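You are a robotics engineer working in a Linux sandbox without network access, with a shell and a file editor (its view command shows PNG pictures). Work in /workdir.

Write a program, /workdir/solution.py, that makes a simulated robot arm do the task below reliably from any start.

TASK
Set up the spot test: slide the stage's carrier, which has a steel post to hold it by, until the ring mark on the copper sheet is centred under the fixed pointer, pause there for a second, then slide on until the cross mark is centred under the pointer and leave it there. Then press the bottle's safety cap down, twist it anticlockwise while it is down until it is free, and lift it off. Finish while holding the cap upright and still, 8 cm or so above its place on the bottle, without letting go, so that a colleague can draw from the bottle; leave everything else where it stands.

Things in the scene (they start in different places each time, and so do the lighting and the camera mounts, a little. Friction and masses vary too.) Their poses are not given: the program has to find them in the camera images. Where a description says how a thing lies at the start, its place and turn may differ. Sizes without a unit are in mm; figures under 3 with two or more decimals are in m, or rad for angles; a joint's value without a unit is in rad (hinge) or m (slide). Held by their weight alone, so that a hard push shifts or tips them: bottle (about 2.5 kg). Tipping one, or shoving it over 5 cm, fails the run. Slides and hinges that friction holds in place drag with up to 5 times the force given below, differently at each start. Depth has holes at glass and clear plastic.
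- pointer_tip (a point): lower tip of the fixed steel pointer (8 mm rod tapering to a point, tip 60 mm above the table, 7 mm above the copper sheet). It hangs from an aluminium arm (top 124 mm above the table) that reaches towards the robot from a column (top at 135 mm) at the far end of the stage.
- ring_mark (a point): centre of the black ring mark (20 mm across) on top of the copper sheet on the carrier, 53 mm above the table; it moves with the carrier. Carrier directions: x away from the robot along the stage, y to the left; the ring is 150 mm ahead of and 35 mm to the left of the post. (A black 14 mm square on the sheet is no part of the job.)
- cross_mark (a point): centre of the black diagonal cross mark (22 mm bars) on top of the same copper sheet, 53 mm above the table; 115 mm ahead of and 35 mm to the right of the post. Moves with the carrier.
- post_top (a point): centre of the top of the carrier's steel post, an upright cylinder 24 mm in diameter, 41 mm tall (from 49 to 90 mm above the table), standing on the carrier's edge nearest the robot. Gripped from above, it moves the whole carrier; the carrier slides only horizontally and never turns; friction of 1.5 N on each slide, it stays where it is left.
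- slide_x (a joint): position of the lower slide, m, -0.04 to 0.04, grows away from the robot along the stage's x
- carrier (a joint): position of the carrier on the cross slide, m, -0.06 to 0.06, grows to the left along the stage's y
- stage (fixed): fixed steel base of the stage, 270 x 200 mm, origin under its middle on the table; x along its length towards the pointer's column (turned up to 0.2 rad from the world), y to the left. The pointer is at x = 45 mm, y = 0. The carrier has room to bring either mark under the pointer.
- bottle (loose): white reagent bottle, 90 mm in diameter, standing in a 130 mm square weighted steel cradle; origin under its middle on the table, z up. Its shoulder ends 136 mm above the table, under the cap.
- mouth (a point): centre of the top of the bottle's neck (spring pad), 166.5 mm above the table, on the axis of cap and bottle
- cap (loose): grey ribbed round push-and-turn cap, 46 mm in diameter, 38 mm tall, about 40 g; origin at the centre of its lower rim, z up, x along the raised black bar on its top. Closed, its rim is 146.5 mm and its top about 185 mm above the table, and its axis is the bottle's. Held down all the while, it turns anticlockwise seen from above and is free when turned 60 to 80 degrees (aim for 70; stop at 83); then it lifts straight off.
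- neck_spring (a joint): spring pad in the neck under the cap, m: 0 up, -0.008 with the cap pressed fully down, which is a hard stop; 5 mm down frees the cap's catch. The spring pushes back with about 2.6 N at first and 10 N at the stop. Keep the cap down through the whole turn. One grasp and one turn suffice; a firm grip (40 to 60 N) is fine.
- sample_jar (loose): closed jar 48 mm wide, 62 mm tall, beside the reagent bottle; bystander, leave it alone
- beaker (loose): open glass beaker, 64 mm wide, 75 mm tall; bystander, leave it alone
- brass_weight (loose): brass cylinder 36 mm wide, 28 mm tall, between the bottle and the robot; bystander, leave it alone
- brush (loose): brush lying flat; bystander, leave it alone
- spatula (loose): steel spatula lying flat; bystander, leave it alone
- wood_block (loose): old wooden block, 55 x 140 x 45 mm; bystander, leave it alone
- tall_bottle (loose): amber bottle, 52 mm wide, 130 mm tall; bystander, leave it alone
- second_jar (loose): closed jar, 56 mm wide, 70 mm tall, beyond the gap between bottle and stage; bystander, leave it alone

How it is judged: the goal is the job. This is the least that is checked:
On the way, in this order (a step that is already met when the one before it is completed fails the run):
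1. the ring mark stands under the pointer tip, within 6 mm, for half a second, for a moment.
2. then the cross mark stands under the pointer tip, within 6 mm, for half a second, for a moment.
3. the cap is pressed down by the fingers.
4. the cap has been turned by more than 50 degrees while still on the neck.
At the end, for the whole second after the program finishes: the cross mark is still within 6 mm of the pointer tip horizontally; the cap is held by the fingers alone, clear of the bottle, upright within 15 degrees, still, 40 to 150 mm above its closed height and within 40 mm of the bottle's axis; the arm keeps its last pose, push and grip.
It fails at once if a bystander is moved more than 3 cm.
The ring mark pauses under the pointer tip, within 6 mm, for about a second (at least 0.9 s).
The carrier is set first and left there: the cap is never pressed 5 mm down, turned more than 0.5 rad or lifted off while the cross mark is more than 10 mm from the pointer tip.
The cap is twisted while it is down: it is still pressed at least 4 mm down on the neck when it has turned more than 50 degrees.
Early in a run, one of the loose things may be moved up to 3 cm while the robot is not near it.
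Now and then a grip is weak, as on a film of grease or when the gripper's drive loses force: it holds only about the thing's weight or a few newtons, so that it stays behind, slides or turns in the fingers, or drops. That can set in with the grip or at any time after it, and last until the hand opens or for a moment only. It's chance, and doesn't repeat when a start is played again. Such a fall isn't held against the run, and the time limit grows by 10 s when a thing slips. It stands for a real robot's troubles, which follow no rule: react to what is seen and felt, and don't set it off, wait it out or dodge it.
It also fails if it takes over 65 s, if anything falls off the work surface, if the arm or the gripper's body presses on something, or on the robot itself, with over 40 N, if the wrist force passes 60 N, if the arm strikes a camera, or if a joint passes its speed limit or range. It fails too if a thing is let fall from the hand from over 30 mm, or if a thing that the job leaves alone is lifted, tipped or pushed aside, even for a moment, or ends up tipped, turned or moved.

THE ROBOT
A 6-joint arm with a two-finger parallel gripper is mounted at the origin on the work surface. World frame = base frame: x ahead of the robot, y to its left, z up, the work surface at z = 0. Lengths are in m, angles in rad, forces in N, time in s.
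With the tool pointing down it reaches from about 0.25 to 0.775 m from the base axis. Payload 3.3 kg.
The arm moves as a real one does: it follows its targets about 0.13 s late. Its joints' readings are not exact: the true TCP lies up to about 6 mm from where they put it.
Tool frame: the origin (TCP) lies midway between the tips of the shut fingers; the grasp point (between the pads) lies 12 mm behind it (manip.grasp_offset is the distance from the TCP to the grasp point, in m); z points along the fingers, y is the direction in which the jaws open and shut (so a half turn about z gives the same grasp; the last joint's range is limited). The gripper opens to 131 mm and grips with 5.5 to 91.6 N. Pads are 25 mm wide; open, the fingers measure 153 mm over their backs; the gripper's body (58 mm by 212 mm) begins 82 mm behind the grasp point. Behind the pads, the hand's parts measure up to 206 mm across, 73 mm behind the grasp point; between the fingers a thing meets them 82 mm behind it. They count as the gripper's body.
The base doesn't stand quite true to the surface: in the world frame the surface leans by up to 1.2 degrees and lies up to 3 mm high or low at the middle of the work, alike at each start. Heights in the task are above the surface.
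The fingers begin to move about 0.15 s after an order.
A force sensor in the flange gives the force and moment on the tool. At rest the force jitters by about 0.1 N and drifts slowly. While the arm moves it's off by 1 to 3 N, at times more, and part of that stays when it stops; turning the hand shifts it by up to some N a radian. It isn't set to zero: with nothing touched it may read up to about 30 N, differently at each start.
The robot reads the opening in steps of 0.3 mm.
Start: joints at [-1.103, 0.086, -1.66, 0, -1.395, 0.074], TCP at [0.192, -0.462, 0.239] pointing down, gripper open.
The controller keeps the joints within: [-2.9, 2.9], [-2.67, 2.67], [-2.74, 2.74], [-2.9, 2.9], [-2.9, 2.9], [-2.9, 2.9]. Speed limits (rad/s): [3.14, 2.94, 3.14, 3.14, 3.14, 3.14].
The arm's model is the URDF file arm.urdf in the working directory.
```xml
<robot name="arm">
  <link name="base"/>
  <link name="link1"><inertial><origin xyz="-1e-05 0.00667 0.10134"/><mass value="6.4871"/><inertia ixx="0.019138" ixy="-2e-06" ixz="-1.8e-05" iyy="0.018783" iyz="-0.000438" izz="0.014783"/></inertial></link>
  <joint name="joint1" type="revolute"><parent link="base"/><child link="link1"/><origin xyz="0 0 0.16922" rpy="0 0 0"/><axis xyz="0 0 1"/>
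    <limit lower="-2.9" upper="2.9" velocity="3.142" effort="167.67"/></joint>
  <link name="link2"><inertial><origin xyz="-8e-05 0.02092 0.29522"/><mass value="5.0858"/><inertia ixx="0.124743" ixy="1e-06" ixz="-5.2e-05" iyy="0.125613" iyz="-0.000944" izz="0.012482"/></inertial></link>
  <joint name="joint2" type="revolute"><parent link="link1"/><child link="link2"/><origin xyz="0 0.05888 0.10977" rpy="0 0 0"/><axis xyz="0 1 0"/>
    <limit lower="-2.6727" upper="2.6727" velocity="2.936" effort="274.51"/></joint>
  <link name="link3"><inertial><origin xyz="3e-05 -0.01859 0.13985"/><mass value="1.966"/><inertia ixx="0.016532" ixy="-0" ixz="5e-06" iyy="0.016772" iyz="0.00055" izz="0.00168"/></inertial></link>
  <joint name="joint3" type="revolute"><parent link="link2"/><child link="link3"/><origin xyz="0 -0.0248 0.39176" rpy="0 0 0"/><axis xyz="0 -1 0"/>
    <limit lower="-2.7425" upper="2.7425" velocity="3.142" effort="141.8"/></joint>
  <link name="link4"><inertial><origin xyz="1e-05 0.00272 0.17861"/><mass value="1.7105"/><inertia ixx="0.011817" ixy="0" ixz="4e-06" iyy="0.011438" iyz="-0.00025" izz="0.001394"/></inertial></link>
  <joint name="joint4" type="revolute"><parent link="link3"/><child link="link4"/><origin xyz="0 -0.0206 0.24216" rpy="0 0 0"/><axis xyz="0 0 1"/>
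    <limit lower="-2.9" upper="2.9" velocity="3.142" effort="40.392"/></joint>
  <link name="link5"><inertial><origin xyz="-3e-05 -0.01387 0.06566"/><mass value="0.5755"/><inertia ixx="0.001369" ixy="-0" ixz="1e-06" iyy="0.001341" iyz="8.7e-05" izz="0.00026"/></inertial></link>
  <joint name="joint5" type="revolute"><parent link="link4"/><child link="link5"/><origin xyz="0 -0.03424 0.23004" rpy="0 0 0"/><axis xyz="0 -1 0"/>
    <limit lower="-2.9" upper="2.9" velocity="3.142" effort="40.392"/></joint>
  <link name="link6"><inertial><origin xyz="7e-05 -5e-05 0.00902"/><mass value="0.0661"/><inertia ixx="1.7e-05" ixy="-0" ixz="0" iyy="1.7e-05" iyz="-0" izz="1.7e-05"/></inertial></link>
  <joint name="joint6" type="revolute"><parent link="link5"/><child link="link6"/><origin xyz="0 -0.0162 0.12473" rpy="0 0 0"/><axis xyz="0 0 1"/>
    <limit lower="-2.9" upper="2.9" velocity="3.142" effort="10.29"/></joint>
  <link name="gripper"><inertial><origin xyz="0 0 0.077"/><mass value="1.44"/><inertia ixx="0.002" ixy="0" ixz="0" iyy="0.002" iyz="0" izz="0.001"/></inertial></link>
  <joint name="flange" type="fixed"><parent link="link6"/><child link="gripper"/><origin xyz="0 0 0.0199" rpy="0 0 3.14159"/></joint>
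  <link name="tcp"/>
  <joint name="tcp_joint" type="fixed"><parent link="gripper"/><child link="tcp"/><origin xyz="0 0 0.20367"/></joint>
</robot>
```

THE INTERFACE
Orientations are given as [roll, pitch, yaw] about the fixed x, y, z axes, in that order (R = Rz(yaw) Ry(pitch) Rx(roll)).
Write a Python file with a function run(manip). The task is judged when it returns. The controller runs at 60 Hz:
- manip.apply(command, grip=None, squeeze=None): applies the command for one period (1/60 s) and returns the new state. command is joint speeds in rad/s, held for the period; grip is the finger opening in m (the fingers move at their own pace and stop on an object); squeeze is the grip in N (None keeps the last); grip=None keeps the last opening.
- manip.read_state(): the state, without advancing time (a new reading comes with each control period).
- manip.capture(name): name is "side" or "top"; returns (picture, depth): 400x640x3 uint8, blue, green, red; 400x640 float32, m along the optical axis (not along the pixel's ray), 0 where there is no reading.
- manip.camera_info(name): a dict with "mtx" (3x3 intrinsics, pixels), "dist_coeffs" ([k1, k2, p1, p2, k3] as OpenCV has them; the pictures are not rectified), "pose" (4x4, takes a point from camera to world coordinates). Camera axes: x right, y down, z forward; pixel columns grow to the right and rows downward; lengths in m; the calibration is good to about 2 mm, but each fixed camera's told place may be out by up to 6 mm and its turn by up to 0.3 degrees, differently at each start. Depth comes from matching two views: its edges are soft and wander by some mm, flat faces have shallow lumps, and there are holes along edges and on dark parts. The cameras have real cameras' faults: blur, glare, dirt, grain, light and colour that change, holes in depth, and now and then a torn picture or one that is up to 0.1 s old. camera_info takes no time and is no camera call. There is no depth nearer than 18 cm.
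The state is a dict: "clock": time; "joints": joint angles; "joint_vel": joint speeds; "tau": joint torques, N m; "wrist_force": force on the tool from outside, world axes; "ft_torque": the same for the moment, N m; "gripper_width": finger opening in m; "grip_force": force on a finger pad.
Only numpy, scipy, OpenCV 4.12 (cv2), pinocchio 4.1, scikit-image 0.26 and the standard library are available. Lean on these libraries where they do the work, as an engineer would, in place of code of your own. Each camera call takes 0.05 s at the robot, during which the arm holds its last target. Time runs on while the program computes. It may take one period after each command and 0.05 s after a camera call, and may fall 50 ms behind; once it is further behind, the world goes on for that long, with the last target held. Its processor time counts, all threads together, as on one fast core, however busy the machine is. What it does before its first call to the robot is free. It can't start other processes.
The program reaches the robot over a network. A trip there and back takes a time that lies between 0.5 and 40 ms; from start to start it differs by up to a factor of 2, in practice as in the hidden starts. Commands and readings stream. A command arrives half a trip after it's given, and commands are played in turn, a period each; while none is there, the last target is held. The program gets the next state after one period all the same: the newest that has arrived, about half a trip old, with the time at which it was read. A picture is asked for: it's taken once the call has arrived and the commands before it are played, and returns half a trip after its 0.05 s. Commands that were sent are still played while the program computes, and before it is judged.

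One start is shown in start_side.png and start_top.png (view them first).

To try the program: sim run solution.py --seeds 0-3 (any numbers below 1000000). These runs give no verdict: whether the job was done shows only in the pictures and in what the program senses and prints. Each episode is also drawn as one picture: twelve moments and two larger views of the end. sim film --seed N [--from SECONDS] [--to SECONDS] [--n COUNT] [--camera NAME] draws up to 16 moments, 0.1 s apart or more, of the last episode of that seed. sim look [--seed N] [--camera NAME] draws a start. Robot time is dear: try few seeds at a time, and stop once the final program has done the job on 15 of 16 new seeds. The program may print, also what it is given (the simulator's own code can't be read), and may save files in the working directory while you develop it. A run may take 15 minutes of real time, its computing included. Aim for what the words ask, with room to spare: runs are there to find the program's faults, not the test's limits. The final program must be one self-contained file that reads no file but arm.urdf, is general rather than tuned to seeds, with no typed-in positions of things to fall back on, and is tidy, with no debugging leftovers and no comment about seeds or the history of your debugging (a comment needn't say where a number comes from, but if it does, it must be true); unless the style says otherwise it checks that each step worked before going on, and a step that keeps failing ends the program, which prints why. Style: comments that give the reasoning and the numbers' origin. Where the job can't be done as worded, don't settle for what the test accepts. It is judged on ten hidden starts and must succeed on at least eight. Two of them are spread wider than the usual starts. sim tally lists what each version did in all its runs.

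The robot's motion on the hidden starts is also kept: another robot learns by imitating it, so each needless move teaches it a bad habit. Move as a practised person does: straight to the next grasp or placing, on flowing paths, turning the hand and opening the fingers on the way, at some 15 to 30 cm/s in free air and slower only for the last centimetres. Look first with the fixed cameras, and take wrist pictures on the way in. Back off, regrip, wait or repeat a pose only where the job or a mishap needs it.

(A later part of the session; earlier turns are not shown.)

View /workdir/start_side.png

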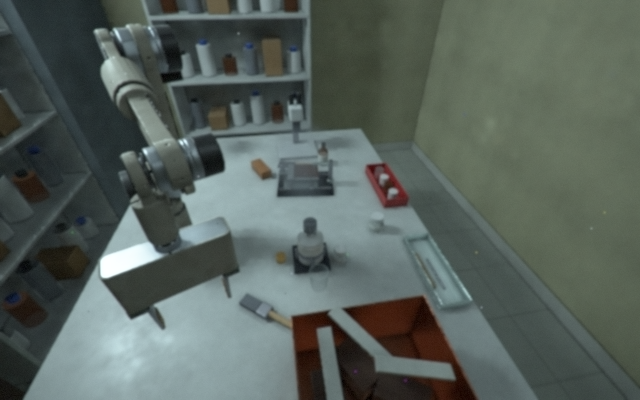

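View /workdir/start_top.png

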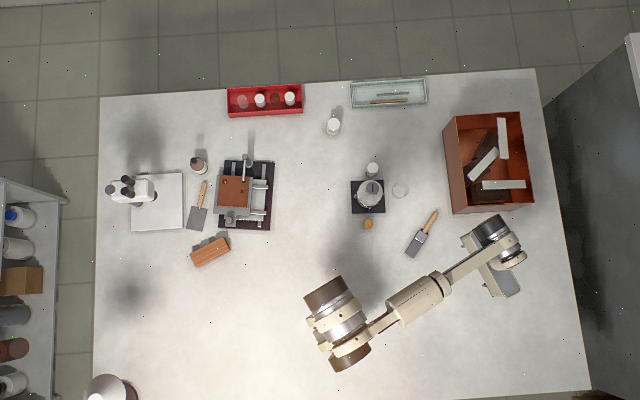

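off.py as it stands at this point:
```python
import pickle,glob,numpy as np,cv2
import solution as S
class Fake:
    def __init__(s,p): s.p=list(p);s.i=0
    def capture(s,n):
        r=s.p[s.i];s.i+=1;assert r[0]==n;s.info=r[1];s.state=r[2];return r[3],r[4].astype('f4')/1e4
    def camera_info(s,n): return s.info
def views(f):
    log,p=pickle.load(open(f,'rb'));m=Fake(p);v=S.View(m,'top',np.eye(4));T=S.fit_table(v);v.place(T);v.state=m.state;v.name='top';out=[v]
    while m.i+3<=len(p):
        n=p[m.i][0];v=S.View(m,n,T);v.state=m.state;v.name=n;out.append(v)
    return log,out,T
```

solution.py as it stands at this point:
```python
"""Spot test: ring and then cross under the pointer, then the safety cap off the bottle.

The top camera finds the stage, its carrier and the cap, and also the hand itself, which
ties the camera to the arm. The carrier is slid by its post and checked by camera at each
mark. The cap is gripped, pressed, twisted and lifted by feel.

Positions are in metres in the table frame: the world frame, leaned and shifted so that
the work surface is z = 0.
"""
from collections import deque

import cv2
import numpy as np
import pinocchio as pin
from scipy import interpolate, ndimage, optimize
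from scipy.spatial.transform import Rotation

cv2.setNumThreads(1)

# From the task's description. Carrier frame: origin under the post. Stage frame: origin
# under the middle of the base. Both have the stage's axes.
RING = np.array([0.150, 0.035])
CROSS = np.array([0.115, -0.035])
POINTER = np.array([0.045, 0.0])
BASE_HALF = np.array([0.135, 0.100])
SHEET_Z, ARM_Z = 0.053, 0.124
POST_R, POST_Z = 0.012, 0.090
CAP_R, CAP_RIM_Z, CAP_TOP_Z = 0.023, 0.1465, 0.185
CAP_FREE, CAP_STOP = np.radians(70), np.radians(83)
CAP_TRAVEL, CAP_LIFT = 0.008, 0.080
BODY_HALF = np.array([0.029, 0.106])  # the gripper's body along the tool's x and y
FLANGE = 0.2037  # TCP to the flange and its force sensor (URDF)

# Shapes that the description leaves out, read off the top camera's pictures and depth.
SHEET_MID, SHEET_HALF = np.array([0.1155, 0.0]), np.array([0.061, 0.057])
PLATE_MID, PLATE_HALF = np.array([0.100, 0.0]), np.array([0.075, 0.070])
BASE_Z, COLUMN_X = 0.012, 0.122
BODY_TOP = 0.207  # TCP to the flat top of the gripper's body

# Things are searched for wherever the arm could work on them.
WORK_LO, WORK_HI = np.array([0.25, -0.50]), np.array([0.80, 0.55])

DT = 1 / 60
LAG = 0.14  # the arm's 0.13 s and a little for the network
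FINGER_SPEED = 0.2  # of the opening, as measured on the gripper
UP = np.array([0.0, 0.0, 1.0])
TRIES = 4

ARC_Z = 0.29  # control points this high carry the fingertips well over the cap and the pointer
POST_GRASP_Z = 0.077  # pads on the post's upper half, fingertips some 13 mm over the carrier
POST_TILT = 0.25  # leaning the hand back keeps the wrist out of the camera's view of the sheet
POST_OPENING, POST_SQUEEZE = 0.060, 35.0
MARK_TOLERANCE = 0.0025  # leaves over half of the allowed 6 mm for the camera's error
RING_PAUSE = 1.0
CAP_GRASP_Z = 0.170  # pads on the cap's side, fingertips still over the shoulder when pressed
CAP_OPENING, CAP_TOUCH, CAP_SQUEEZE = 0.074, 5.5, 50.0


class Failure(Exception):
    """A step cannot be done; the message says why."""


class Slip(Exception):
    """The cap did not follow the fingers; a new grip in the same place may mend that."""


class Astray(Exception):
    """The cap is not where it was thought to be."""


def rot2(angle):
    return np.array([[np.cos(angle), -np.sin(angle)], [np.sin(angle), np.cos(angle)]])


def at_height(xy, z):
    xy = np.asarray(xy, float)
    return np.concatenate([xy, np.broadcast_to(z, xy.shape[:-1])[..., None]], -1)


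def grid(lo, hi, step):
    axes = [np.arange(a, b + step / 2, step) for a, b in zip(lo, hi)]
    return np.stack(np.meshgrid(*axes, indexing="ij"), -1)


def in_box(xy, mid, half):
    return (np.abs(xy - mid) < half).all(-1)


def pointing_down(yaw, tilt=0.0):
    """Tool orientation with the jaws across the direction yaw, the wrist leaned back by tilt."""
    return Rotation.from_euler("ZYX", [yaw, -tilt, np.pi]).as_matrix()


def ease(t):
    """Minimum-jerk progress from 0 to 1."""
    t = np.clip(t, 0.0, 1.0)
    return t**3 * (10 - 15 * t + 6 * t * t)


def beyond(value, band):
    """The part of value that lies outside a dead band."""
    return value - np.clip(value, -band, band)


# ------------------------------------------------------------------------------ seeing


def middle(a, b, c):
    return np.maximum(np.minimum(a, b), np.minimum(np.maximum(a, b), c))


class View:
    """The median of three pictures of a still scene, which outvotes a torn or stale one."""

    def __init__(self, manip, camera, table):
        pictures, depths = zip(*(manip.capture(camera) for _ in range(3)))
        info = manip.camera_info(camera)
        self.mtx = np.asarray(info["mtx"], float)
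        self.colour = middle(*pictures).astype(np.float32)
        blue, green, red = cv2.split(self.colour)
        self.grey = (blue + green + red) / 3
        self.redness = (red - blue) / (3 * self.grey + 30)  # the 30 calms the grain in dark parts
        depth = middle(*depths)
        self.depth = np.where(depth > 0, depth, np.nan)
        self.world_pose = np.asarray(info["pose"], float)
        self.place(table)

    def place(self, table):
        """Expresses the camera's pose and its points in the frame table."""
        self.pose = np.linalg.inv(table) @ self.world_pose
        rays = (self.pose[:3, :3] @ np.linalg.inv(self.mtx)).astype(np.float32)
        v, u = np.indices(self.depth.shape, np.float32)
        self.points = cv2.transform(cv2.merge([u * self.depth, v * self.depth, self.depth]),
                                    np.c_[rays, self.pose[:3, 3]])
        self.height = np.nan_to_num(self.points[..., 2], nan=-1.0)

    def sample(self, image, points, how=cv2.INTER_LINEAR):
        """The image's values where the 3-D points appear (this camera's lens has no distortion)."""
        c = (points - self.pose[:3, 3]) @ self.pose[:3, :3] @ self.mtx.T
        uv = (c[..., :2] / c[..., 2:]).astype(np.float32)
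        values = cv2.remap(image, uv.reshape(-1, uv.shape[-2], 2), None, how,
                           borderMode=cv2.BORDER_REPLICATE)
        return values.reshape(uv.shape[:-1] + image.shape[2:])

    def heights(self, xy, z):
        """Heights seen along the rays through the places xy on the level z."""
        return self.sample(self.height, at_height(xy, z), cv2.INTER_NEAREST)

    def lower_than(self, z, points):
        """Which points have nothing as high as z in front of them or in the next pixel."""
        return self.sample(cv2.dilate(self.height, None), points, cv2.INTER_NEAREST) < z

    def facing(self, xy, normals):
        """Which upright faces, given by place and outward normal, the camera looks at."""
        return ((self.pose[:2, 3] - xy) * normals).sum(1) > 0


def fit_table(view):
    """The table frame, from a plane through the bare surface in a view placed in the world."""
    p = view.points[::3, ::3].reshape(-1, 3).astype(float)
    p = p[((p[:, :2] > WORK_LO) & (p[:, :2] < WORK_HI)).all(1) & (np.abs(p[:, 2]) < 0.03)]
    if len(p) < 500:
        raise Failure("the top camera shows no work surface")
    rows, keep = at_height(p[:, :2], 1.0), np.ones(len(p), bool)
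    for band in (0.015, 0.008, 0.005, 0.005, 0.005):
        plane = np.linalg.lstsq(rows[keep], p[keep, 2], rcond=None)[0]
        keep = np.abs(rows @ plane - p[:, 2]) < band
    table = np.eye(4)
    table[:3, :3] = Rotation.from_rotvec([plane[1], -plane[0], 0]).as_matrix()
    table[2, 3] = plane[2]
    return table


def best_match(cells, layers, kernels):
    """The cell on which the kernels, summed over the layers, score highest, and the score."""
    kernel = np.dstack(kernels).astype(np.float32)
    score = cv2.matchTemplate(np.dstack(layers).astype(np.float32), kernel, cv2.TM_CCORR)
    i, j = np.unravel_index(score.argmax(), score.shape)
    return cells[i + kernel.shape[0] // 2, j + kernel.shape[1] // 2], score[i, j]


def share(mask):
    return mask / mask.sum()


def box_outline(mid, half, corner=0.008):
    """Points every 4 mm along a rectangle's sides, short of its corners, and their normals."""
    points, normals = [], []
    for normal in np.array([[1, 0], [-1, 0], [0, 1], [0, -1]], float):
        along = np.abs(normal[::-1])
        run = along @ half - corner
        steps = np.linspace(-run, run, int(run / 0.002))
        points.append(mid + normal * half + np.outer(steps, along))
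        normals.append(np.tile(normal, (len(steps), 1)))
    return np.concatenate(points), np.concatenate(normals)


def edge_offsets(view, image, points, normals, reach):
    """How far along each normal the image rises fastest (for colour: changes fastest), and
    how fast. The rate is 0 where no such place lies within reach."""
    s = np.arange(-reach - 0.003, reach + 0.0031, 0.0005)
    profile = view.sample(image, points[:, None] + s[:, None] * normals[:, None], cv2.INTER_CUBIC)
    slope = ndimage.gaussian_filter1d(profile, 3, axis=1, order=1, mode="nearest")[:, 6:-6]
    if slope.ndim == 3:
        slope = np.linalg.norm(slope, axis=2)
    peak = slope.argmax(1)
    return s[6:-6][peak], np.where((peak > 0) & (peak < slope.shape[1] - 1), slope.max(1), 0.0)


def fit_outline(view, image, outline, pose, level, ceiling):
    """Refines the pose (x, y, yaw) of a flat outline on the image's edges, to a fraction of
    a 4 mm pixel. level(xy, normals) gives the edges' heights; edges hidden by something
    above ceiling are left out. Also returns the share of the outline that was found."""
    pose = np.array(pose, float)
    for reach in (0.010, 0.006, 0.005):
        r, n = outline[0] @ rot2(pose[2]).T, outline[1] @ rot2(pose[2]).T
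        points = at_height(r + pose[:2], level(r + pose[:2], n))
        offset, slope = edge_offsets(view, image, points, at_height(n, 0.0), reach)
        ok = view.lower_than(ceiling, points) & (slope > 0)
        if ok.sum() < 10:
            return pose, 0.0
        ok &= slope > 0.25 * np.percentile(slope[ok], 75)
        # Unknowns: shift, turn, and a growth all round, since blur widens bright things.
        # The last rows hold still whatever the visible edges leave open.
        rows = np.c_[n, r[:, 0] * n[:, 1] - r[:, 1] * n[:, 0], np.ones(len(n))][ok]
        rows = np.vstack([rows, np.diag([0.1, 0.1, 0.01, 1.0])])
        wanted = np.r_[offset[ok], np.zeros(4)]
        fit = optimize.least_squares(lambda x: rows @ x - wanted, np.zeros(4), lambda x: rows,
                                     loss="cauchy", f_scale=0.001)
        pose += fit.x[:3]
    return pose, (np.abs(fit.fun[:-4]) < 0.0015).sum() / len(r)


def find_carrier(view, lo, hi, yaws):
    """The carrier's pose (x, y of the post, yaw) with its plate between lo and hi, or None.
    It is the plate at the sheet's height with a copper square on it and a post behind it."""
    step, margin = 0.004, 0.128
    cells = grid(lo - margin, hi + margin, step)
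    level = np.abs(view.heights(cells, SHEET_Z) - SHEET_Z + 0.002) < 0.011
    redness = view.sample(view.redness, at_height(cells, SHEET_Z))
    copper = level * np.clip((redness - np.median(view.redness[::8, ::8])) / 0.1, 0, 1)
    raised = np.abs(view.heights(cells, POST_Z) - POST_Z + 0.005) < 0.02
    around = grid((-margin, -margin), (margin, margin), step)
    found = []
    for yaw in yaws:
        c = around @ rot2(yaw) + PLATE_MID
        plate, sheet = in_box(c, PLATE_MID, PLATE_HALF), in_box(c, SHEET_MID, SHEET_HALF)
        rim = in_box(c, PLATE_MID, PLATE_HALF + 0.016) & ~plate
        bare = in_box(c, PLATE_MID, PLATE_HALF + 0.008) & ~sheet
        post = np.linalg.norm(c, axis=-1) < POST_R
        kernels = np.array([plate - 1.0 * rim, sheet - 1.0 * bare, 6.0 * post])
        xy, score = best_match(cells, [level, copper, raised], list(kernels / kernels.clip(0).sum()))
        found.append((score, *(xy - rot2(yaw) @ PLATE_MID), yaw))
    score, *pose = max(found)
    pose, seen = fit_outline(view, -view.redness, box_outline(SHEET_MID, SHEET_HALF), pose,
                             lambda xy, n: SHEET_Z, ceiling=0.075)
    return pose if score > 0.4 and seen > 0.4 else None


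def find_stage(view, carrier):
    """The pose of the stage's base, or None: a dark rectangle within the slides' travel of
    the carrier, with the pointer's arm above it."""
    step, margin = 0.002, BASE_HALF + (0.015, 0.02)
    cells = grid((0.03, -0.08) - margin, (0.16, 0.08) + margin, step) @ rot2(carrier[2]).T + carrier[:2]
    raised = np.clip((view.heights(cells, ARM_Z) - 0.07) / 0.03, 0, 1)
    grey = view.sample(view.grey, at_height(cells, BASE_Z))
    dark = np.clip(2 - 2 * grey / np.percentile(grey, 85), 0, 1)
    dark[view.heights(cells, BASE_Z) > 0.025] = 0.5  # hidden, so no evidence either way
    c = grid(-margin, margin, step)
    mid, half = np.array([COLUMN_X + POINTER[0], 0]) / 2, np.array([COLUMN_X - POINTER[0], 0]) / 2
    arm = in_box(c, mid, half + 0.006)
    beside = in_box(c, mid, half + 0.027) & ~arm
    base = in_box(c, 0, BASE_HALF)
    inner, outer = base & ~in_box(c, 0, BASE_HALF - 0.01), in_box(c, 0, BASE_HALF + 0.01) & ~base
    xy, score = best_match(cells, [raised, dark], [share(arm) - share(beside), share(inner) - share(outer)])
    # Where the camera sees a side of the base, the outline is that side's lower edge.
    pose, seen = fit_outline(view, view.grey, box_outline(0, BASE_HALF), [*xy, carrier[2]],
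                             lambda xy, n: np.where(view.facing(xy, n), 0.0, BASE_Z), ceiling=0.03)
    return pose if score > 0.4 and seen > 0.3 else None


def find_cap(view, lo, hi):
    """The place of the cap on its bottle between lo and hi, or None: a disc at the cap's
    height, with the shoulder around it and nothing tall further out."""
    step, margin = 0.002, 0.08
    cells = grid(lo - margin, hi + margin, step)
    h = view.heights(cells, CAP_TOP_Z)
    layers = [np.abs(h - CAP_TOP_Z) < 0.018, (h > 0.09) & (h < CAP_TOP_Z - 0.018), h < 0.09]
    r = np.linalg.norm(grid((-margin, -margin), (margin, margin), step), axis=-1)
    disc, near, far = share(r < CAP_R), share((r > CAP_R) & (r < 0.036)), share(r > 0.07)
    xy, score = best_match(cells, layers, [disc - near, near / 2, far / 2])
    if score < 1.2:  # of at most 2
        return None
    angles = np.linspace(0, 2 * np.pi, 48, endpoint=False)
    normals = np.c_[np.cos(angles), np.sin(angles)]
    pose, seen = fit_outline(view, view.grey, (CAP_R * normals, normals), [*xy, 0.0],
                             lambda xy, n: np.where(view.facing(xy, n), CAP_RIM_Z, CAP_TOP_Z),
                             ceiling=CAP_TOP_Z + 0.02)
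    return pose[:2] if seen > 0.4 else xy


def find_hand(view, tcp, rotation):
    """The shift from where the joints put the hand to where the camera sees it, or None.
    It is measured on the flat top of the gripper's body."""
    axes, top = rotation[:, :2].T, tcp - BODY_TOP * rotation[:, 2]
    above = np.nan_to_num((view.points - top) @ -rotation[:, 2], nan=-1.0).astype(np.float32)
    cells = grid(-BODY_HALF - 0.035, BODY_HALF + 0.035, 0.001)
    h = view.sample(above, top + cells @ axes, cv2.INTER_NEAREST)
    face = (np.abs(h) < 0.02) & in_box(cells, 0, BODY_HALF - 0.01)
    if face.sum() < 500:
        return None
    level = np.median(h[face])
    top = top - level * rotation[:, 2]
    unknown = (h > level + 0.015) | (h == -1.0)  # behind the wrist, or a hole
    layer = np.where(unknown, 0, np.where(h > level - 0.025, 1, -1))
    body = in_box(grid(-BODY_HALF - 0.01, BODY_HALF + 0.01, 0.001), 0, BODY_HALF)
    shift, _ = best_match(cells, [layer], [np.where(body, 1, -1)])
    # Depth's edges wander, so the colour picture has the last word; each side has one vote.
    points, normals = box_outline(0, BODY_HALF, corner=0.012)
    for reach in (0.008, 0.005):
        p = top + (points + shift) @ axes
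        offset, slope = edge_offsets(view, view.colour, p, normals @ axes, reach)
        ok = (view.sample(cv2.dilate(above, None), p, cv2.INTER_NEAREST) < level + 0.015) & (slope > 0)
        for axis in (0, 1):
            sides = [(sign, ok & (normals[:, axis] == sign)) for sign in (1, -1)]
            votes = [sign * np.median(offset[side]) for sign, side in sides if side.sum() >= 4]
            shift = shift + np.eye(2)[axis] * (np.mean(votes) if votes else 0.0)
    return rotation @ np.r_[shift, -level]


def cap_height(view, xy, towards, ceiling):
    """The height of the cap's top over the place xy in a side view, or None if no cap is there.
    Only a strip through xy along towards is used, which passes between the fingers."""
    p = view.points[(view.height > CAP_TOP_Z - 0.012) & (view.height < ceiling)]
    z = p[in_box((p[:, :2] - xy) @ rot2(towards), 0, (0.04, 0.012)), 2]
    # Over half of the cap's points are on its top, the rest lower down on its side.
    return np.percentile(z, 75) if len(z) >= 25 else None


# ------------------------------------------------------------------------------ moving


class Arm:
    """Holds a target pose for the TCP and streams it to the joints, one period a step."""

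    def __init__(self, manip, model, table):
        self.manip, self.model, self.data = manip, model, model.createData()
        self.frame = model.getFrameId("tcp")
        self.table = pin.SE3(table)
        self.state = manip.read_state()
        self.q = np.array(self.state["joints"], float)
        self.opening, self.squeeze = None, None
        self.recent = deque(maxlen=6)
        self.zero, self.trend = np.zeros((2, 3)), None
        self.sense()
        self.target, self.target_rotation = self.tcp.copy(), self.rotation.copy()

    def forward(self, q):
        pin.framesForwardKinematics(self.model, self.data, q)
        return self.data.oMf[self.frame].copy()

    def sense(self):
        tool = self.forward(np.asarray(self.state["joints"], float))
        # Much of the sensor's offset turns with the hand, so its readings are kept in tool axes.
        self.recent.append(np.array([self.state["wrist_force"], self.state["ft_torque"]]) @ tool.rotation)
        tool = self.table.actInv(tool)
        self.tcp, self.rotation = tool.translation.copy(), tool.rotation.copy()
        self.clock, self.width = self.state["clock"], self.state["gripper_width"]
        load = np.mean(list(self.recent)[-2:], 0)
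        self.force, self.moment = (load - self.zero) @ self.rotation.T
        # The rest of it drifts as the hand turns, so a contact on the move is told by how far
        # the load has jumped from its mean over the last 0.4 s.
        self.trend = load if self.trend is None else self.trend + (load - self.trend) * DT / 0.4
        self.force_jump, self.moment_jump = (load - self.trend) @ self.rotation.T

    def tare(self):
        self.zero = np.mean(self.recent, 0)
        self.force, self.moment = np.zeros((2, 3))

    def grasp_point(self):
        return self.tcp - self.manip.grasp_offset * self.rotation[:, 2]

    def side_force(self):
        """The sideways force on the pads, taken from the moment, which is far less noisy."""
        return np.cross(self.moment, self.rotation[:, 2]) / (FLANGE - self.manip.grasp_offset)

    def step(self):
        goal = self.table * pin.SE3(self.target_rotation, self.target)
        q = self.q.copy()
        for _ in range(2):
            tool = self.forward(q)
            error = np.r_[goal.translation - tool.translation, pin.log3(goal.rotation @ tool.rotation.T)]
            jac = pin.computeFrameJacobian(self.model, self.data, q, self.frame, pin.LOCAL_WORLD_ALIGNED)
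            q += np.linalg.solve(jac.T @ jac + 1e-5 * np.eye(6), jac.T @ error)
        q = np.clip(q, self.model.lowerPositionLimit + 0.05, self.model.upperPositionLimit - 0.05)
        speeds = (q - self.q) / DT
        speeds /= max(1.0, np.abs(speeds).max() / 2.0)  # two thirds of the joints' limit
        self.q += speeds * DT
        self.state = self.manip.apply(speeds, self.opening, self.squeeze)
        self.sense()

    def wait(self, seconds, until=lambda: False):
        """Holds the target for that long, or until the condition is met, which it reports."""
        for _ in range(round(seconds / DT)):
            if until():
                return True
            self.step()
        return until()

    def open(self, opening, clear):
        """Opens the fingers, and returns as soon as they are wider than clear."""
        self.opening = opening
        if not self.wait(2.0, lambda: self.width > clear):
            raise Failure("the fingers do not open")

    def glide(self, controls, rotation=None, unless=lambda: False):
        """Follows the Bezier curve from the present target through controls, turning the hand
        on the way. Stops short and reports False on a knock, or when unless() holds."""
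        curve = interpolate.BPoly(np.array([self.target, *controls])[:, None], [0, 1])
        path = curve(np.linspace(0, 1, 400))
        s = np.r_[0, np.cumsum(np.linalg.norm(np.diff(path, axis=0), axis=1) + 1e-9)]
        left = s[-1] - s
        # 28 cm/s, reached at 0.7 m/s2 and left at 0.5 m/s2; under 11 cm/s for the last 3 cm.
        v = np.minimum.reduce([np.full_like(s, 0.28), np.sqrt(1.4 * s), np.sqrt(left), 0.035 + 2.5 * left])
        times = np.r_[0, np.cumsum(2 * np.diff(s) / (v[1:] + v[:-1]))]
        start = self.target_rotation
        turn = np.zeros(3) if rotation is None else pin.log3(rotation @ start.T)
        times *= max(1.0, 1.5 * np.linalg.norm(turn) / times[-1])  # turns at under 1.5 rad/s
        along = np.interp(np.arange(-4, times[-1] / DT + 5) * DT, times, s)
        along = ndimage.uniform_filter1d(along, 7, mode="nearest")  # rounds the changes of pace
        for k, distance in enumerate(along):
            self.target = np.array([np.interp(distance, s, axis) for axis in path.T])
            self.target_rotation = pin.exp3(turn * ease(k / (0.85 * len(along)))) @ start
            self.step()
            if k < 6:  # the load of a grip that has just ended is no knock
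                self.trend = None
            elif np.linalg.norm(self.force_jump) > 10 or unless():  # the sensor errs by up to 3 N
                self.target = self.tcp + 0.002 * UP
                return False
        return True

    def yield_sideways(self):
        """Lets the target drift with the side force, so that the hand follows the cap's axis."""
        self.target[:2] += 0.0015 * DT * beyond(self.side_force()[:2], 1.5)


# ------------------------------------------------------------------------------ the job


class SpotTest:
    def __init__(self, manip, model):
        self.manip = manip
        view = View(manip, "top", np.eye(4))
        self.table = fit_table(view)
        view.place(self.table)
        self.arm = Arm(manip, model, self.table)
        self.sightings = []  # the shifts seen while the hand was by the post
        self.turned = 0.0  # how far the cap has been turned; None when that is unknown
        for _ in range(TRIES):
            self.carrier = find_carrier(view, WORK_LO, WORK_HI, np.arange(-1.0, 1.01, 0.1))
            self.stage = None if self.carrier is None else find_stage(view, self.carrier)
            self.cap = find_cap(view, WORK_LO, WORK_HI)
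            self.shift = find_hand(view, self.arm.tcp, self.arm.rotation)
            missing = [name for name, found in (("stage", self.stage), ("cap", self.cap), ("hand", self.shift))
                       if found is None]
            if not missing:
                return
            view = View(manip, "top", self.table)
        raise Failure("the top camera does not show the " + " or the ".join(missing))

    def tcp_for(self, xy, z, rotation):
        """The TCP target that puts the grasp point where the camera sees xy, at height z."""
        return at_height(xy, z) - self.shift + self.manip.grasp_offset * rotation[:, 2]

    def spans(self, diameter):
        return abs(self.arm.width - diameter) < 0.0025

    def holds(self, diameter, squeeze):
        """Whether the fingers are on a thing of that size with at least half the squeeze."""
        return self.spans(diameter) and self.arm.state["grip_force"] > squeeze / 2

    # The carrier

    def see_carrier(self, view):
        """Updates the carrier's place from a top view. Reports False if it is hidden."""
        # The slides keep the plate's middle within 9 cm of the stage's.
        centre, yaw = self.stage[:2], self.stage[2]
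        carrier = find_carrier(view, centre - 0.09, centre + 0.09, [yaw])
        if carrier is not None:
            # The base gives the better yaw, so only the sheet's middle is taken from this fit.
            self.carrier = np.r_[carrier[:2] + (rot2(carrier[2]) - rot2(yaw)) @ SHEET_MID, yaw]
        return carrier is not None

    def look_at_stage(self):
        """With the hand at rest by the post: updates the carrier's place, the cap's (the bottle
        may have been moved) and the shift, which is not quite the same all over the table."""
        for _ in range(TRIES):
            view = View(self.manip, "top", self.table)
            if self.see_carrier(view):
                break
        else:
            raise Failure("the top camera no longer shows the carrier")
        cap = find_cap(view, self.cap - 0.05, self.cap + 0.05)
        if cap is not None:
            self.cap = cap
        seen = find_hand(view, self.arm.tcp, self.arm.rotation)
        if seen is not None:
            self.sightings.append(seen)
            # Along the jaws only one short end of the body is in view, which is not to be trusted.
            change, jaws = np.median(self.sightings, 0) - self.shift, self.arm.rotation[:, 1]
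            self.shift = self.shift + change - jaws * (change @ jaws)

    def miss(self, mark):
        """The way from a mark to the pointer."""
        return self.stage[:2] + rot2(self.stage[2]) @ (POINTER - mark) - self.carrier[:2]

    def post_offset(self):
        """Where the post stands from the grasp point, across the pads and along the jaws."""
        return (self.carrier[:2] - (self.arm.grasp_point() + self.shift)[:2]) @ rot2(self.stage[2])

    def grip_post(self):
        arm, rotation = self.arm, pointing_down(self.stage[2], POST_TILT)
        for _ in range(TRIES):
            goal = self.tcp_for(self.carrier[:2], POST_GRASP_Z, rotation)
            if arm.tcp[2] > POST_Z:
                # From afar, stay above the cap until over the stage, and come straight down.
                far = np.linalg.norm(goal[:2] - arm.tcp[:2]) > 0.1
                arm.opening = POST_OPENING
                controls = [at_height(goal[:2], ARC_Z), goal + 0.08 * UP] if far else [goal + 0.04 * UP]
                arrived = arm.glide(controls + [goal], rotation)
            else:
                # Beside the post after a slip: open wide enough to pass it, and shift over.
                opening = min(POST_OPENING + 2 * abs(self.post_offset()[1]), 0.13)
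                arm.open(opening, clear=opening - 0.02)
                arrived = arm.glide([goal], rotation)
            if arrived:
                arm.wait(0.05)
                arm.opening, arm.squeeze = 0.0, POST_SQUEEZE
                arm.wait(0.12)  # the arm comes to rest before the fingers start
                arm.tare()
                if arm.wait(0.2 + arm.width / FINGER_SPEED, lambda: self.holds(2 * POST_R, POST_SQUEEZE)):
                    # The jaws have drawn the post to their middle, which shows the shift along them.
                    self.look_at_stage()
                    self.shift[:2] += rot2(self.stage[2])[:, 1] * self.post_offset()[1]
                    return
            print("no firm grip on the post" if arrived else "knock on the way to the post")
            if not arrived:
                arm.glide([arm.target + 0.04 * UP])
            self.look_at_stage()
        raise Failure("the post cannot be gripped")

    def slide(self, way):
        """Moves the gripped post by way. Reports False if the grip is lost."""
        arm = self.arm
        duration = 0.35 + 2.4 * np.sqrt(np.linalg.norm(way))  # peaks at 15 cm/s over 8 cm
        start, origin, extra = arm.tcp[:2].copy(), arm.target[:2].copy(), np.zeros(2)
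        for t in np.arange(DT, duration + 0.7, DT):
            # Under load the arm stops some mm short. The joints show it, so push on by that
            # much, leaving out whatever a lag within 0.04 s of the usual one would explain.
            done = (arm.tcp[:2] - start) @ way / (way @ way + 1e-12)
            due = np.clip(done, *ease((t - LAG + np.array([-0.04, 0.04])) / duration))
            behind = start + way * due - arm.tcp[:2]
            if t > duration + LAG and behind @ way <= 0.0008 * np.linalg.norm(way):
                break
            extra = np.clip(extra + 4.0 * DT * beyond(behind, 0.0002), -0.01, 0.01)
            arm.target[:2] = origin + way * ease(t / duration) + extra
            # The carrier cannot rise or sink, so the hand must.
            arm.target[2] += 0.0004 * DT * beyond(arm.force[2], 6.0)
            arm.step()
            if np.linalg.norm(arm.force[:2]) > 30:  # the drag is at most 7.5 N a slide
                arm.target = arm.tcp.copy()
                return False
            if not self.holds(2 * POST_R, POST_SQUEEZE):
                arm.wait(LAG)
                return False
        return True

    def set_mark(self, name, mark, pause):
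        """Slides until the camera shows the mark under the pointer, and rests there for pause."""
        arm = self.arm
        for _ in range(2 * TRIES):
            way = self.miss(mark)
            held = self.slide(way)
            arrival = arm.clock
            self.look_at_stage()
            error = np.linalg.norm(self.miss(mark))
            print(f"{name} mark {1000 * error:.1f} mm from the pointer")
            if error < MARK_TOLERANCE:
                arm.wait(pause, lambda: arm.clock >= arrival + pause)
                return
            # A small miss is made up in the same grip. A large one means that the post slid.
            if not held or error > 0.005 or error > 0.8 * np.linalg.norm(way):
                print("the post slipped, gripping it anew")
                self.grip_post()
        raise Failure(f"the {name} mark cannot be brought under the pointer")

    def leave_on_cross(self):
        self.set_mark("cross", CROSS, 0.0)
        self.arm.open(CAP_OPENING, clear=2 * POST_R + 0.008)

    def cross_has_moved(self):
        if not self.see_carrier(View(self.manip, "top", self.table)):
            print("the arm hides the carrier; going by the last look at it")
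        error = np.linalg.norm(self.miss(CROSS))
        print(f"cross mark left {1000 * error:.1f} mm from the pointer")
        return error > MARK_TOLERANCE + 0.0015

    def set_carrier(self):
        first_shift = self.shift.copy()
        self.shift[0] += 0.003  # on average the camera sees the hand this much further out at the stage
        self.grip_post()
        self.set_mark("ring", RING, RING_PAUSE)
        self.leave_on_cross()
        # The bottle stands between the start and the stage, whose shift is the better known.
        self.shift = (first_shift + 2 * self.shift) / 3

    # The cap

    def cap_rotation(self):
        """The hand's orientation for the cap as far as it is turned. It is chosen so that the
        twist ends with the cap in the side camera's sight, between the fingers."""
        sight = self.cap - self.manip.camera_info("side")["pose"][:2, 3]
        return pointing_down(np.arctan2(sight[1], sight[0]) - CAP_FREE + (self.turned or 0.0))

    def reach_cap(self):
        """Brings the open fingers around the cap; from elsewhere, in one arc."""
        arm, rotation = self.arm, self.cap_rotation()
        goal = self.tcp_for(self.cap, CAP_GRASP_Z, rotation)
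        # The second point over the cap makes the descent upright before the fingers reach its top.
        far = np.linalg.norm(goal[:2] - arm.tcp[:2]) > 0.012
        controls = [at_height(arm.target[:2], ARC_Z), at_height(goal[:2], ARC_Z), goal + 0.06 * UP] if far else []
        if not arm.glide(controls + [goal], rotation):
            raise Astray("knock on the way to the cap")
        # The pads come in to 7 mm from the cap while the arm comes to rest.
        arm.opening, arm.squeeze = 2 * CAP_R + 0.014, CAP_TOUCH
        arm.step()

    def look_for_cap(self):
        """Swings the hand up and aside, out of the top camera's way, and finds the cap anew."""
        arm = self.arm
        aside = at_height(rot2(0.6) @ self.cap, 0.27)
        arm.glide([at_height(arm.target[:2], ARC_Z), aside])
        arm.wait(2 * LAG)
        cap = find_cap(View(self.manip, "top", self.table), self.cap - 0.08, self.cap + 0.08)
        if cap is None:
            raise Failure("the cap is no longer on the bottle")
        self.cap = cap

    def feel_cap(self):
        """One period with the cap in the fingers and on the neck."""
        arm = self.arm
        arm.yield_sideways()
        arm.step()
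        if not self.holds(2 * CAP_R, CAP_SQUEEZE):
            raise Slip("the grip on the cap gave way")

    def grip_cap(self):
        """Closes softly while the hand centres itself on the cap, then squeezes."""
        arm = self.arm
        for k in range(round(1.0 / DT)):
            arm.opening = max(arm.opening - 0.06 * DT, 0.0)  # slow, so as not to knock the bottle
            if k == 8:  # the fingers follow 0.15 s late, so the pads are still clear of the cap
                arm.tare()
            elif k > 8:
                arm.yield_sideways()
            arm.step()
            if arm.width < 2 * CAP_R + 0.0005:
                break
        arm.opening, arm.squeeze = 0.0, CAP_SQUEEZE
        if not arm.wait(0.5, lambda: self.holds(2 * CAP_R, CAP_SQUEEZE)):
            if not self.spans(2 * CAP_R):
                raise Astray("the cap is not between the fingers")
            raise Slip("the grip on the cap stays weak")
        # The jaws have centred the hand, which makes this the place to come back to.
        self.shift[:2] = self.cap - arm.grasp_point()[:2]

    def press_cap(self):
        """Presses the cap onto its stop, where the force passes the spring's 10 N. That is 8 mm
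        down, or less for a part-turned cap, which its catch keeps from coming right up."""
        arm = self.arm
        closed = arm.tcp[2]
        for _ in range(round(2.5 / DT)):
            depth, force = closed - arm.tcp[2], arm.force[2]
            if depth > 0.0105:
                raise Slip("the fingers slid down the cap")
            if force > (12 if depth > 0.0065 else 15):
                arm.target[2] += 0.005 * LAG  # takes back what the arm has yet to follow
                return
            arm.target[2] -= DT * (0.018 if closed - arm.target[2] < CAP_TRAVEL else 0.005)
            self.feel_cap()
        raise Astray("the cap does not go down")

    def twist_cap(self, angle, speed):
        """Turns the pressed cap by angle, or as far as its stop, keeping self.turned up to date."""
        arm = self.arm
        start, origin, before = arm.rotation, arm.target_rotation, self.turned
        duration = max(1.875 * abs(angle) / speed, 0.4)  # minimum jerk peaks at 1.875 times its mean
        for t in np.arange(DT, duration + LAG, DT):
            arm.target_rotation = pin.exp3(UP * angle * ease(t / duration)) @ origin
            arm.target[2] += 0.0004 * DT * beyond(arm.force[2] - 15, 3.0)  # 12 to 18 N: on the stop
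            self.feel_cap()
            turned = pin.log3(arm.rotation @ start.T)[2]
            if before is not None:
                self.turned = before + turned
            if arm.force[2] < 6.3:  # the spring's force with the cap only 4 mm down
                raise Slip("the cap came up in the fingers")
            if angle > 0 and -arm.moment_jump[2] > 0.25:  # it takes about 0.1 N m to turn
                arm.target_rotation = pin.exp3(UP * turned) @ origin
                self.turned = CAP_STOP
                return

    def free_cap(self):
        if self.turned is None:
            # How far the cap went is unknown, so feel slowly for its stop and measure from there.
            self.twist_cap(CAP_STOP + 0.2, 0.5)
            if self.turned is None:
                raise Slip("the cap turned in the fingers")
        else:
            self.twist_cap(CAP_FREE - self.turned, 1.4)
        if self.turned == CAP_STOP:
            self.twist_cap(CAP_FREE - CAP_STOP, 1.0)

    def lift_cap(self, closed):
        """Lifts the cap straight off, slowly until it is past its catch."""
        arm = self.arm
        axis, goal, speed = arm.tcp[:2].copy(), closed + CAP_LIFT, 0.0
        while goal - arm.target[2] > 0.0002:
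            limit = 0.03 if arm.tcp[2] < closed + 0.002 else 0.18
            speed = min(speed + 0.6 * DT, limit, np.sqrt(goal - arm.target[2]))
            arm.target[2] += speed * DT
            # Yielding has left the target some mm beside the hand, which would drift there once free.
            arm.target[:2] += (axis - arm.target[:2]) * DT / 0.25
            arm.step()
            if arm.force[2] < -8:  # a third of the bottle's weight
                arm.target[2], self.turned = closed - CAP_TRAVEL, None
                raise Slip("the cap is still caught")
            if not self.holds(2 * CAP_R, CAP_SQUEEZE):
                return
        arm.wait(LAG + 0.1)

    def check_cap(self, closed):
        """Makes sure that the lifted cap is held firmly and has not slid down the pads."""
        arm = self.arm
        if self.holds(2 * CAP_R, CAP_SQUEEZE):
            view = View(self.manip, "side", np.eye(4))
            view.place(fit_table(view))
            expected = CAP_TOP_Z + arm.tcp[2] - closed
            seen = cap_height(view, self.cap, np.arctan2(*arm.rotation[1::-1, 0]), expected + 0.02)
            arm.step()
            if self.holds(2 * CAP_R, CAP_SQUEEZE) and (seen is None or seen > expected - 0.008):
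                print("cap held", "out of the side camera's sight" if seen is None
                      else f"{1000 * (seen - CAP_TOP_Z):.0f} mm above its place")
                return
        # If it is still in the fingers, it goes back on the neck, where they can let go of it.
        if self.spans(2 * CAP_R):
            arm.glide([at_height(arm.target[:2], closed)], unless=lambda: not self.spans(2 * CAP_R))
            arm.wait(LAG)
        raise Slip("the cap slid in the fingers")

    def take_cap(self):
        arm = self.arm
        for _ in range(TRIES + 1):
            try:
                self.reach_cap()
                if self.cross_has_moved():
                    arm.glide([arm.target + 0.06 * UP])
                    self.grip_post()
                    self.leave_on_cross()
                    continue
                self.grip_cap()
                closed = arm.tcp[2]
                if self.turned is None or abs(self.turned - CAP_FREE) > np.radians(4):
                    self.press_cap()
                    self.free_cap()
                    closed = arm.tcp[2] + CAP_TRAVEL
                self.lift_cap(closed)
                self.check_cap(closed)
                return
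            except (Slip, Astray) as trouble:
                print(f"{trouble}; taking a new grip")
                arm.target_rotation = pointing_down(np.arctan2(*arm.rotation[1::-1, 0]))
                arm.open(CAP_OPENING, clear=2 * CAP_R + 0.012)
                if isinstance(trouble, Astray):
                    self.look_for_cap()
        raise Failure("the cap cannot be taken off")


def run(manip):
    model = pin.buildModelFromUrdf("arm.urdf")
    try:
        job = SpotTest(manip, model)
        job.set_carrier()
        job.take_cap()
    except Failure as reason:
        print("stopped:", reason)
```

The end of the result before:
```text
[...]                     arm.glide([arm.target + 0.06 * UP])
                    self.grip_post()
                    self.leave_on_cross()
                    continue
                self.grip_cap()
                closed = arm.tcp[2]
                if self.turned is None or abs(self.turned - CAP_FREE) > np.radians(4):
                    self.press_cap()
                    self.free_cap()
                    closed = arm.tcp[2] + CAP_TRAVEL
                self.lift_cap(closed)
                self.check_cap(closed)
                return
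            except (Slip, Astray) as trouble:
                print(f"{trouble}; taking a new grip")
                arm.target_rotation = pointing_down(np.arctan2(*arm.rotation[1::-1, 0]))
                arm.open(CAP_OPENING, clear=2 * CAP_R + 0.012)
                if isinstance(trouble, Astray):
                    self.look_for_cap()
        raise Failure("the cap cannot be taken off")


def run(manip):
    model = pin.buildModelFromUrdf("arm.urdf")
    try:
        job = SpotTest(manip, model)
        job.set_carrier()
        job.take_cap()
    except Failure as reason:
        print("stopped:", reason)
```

```bash
cd /workdir; cat > t10.py <<'E'
import pickle,glob,numpy as np
for f in sorted(glob.glob('data/r00[7-9]*')+glob.glob('data/r01[0-8]*')+glob.glob('data/r02[1-9]*')):
    log,_=pickle.load(open(f,'rb'));tr=None;prev=None;fj=[];mj=[];k=0
    for l in log:
        R=l['T'][:3,:3];x=np.array([l['wrist_force'],l['ft_torque']])@R
        k=k+1 if l['tag']==prev else 0;prev=l['tag']
        tr=x if tr is None or (prev=='glide' and k<7) else tr+(x-tr)/24
        j=(x-tr)@R.T
        if prev=='glide':fj.append(np.linalg.norm(j[0]))
        if prev=='twist_cap':mj.append(-j[1,2])
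    lf=[l['wrist_force'][2] for l in log if l['tag']=='lift_cap']
    print(f[5:9],'glide jump %.1f'%max(fj),'twist jump %.2f'%max(mj),'lift min Fz %.1f'%min(lf))
E
python3 t10.py; sim tally
```

```text
r007 glide jump 4.2 twist jump 0.15 lift min Fz -2.8
r008 glide jump 2.9 twist jump 0.03 lift min Fz -2.6
r009 glide jump 3.3 twist jump 0.09 lift min Fz -1.6
r010 glide jump 3.4 twist jump 0.06 lift min Fz -1.8
r011 glide jump 4.1 twist jump 0.05 lift min Fz -3.4
r012 glide jump 4.6 twist jump 0.10 lift min Fz -2.8
r013 glide jump 3.0 twist jump 0.08 lift min Fz -2.2
r014 glide jump 3.9 twist jump 0.08 lift min Fz -2.3
r015 glide jump 3.2 twist jump 0.04 lift min Fz -2.3
r016 glide jump 4.2 twist jump 0.08 lift min Fz -2.5
r017 glide jump 4.0 twist jump 0.04 lift min Fz -2.2
r018 glide jump 2.6 twist jump 0.04 lift min Fz -1.7
r021 glide jump 3.5 twist jump 0.14 lift min Fz -3.2
r022 glide jump 3.2 twist jump 0.08 lift min Fz -2.8
r023 glide jump 3.3 twist jump 0.03 lift min Fz -2.9
r024 glide jump 2.8 twist jump 0.06 lift min Fz -3.7
version 1, cap.py: 4 runs, on seeds 0-3; peak wrist force 0 N, highest fall 0 mm, largest shift of a thing to be left alone 0 mm
version 2, exp1.py: 1 runs, on seeds 1; peak wrist force 22 N, highest fall 0 mm, largest shift of a thing to be left alone 0 mm
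version 3, dev.py: 3 runs, on seeds 0,2-3; peak wrist force 24 N, highest fall 0 mm, largest shift of a thing to be left alone 0 mm
version 4, f1.py: 2 runs, on seeds 4-5; peak wrist force 37 N, highest fall 0 mm, largest shift of a thing to be left alone 0 mm
version 5, f1.py: 2 runs, on seeds 4-5; peak wrist force 29 N, highest fall 107 mm, largest shift of a thing to be left alone 1 mm
version 6, dev.py: 8 runs, on seeds 6-13; peak wrist force 32 N, highest fall 0 mm, largest shift of a thing to be left alone 0 mm
version 7, dev.py: 4 runs, on seeds 6-7,13-14; peak wrist force 32 N, highest fall 0 mm, largest shift of a thing to be left alone 0 mm
version 8, cap.py: 32 runs, on seeds 100-131; peak wrist force 0 N, highest fall 0 mm, largest shift of a thing to be left alone 0 mm
version 9, f1.py: 1 runs, on seeds 15; peak wrist force 20 N, highest fall 0 mm, largest shift of a thing to be left alone 0 mm
version 10, f2.py: 1 runs, on seeds 16; peak wrist force 26 N, highest fall 0 mm, largest shift of a thing to be left alone 0 mm
version 11, dev.py: 4 runs, on seeds 20-23; peak wrist force 24 N, highest fall 0 mm, largest shift of a thing to be left alone 0 mm
The program as it stands hasn't run.
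```

```bash
cd /workdir; python3 - <<'E'
s=open('solution.py').read()
def rep(a,b):
    global s
    assert s.count(a)==1,a
    s=s.replace(a,b)
rep('''        self.shift[0] += 0.003  # on average the camera sees the hand this much further out at the stage
''','''        self.shift = first_shift + POST_BIAS
''')
rep("self.shift = (first_shift + 2 * self.shift) / 3","self.shift = (first_shift + 2 * self.shift) / 3 + CAP_BIAS")
rep('''# Things are searched''','''# What the camera-to-arm shift (see SpotTest) turns out to differ by, on average on this
# robot, from its estimate for the post and for the cap.
POST_BIAS = np.array([0.003, 0.0, 0.0])
CAP_BIAS = np.array([0.0, -0.0015, 0.0])

# Things are searched''')
rep('''class SpotTest:
''','''class SpotTest:
    """The job's steps. The stage, carrier and cap are kept where the top camera sees them.
    Its mount and the joints' readings together are off by 1 cm or so; shift is that error,
    from a place by the joints to the same place by the camera."""

''')
rep("-arm.moment_jump[2] > 0.25:","-arm.moment_jump[2] > 0.3:")
rep('''        controls = [at_height(arm.target[:2], ARC_Z), at_height(goal[:2], ARC_Z), goal + 0.06 * UP] if far else []
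        if not arm.glide(controls + [goal], rotation):''','''        arc = [at_height(arm.target[:2], ARC_Z), at_height(goal[:2], ARC_Z), goal + 0.06 * UP]
        if not arm.glide(arc + [goal] if far else [goal], rotation):''')
rep('''        # The second point over the cap makes the descent upright before the fingers reach its top.
        far = np.linalg.norm(goal[:2] - arm.tcp[:2]) > 0.012
''','''        far = np.linalg.norm(goal[:2] - arm.tcp[:2]) > 0.012  # more than the open fingers clear
        # The second point over the cap makes the descent upright before the fingers reach its top.
''')
rep('''            missing = [name for name, found in (("stage", self.stage), ("cap", self.cap), ("hand", self.shift))
                       if found is None]
''','''            found = {"stage": self.stage, "cap": self.cap, "hand": self.shift}
            missing = [name for name in found if found[name] is None]
''')
rep('''def ease(t):''','''def yaw_of(rotation):
    return np.arctan2(rotation[1, 0], rotation[0, 0])


def ease(t):''')
s=s.replace("np.arctan2(*arm.rotation[1::-1, 0])","yaw_of(arm.rotation)")
rep("        return error > MARK_TOLERANCE + 0.0015","        return error > MARK_TOLERANCE + 0.0015  # two looks can differ by a millimetre")
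rep('''    def cross_has_moved(self):
''','''    def cross_has_moved(self):
        """A last look at the stage, once the hand has left it and before the cap is touched."""
''')
rep('''    def grip_post(self):
''','''    def grip_post(self):
        """Takes the post between the jaws, from wherever the hand is."""
''')
rep('''    def free_cap(self):
''','''    def free_cap(self):
        """Turns the pressed cap to the middle of the range in which it is free."""
''')
rep('''    def take_cap(self):
''','''    def take_cap(self):
        """Takes the cap off. After a mishap the fingers open, which ends a weak grip, and the
        job goes on from as far as the cap had been turned."""
''')
rep('''        """Lets the target drift with the side force, so that the hand follows the cap's axis."""
''','''        """Lets the target drift with the side force, so that the hand follows the cap's axis.
        The gain, 1.5 mm/s a newton, is low enough not to swing with the arm's lag."""
''')
rep("if depth > 0.0105:","if depth > CAP_TRAVEL + 0.0025:")
rep("            if force > (12 if","            # The stop must be felt more clearly when it comes earlier than a closed cap's would.\n            if force > (12 if")
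rep("print(f\"{trouble}; taking a new grip\")","print(f\"{trouble}; letting go to try again\")")
open('solution.py','w').write(s)
E
awk 'length>110' solution.py; python3 -c "import solution"; sim run solution.py --seeds 200-207 | grep -v drawn
```

```text
seed 200: ran (18.22 s, 0.24 s of it while the program computed)
  peaks (forces smoothed over 0.04 s; joint_speed as a share of its limit): {'wrist_N': 18.46, 'joint_speed': 0.44}
  printed:
    ring mark 0.8 mm from the pointer
    cross mark 1.1 mm from the pointer
    cross mark left 1.1 mm from the pointer
    cap held 80 mm above its place
seed 201: ran (20.67 s, 0.24 s of it while the program computed)
  peaks (forces smoothed over 0.04 s; joint_speed as a share of its limit): {'wrist_N': 30.71, 'joint_speed': 0.43}
  printed:
    ring mark 0.5 mm from the pointer
    cross mark 0.6 mm from the pointer
    cross mark left 0.6 mm from the pointer
    the grip on the cap gave way; letting go to try again
    cross mark left 0.5 mm from the pointer
    the grip on the cap gave way; letting go to try again
    cross mark left 0.5 mm from the pointer
    cap held 79 mm above its place
seed 202: ran (17.57 s, 0.24 s of it while the program computed)
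  peaks (forces smoothed over 0.04 s; joint_speed as a share of its limit): {'wrist_N': 24.1, 'joint_speed': 0.44}
  printed:
    ring mark 0.6 mm from the pointer
    cross mark 0.8 mm from the pointer
    cross mark left 0.8 mm from the pointer
    cap held 79 mm above its place
seed 203: ran (17.72 s, 0.23 s of it while the program computed)
  peaks (forces smoothed over 0.04 s; joint_speed as a share of its limit): {'wrist_N': 26.78, 'joint_speed': 0.43}
  printed:
    ring mark 0.3 mm from the pointer
    cross mark 0.6 mm from the pointer
    cross mark left 0.6 mm from the pointer
    cap held 79 mm above its place
seed 204: ran (17.56 s, 0.25 s of it while the program computed)
  peaks (forces smoothed over 0.04 s; joint_speed as a share of its limit): {'wrist_N': 17.88, 'joint_speed': 0.44}
  printed:
    ring mark 0.6 mm from the pointer
    cross mark 0.3 mm from the pointer
    cross mark left 0.1 mm from the pointer
    cap held 80 mm above its place
seed 205: ran (17.15 s, 0.23 s of it while the program computed)
  peaks (forces smoothed over 0.04 s; joint_speed as a share of its limit): {'wrist_N': 19.59, 'joint_speed': 0.44}
  printed:
    ring mark 0.7 mm from the pointer
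    cross mark 0.4 mm from the pointer
    cross mark left 0.1 mm from the pointer
    cap held 79 mm above its place
seed 206: ran (18.23 s, 0.23 s of it while the program computed)
  peaks (forces smoothed over 0.04 s; joint_speed as a share of its limit): {'wrist_N': 19.69, 'joint_speed': 0.44}
  printed:
    ring mark 0.8 mm from the pointer
    cross mark 1.0 mm from the pointer
    cross mark left 0.1 mm from the pointer
    cap held 78 mm above its place
seed 207: ran (20.57 s, 0.23 s of it while the program computed)
  peaks (forces smoothed over 0.04 s; joint_speed as a share of its limit): {'wrist_N': 23.63, 'joint_speed': 0.43}
  printed:
    ring mark 1.2 mm from the pointer
    cross mark 0.9 mm from the pointer
    cross mark left 0.7 mm from the pointer
    the cap came up in the fingers; letting go to try again
    cross mark left 0.7 mm from the pointer
    cap held 80 mm above its place
8 run
```

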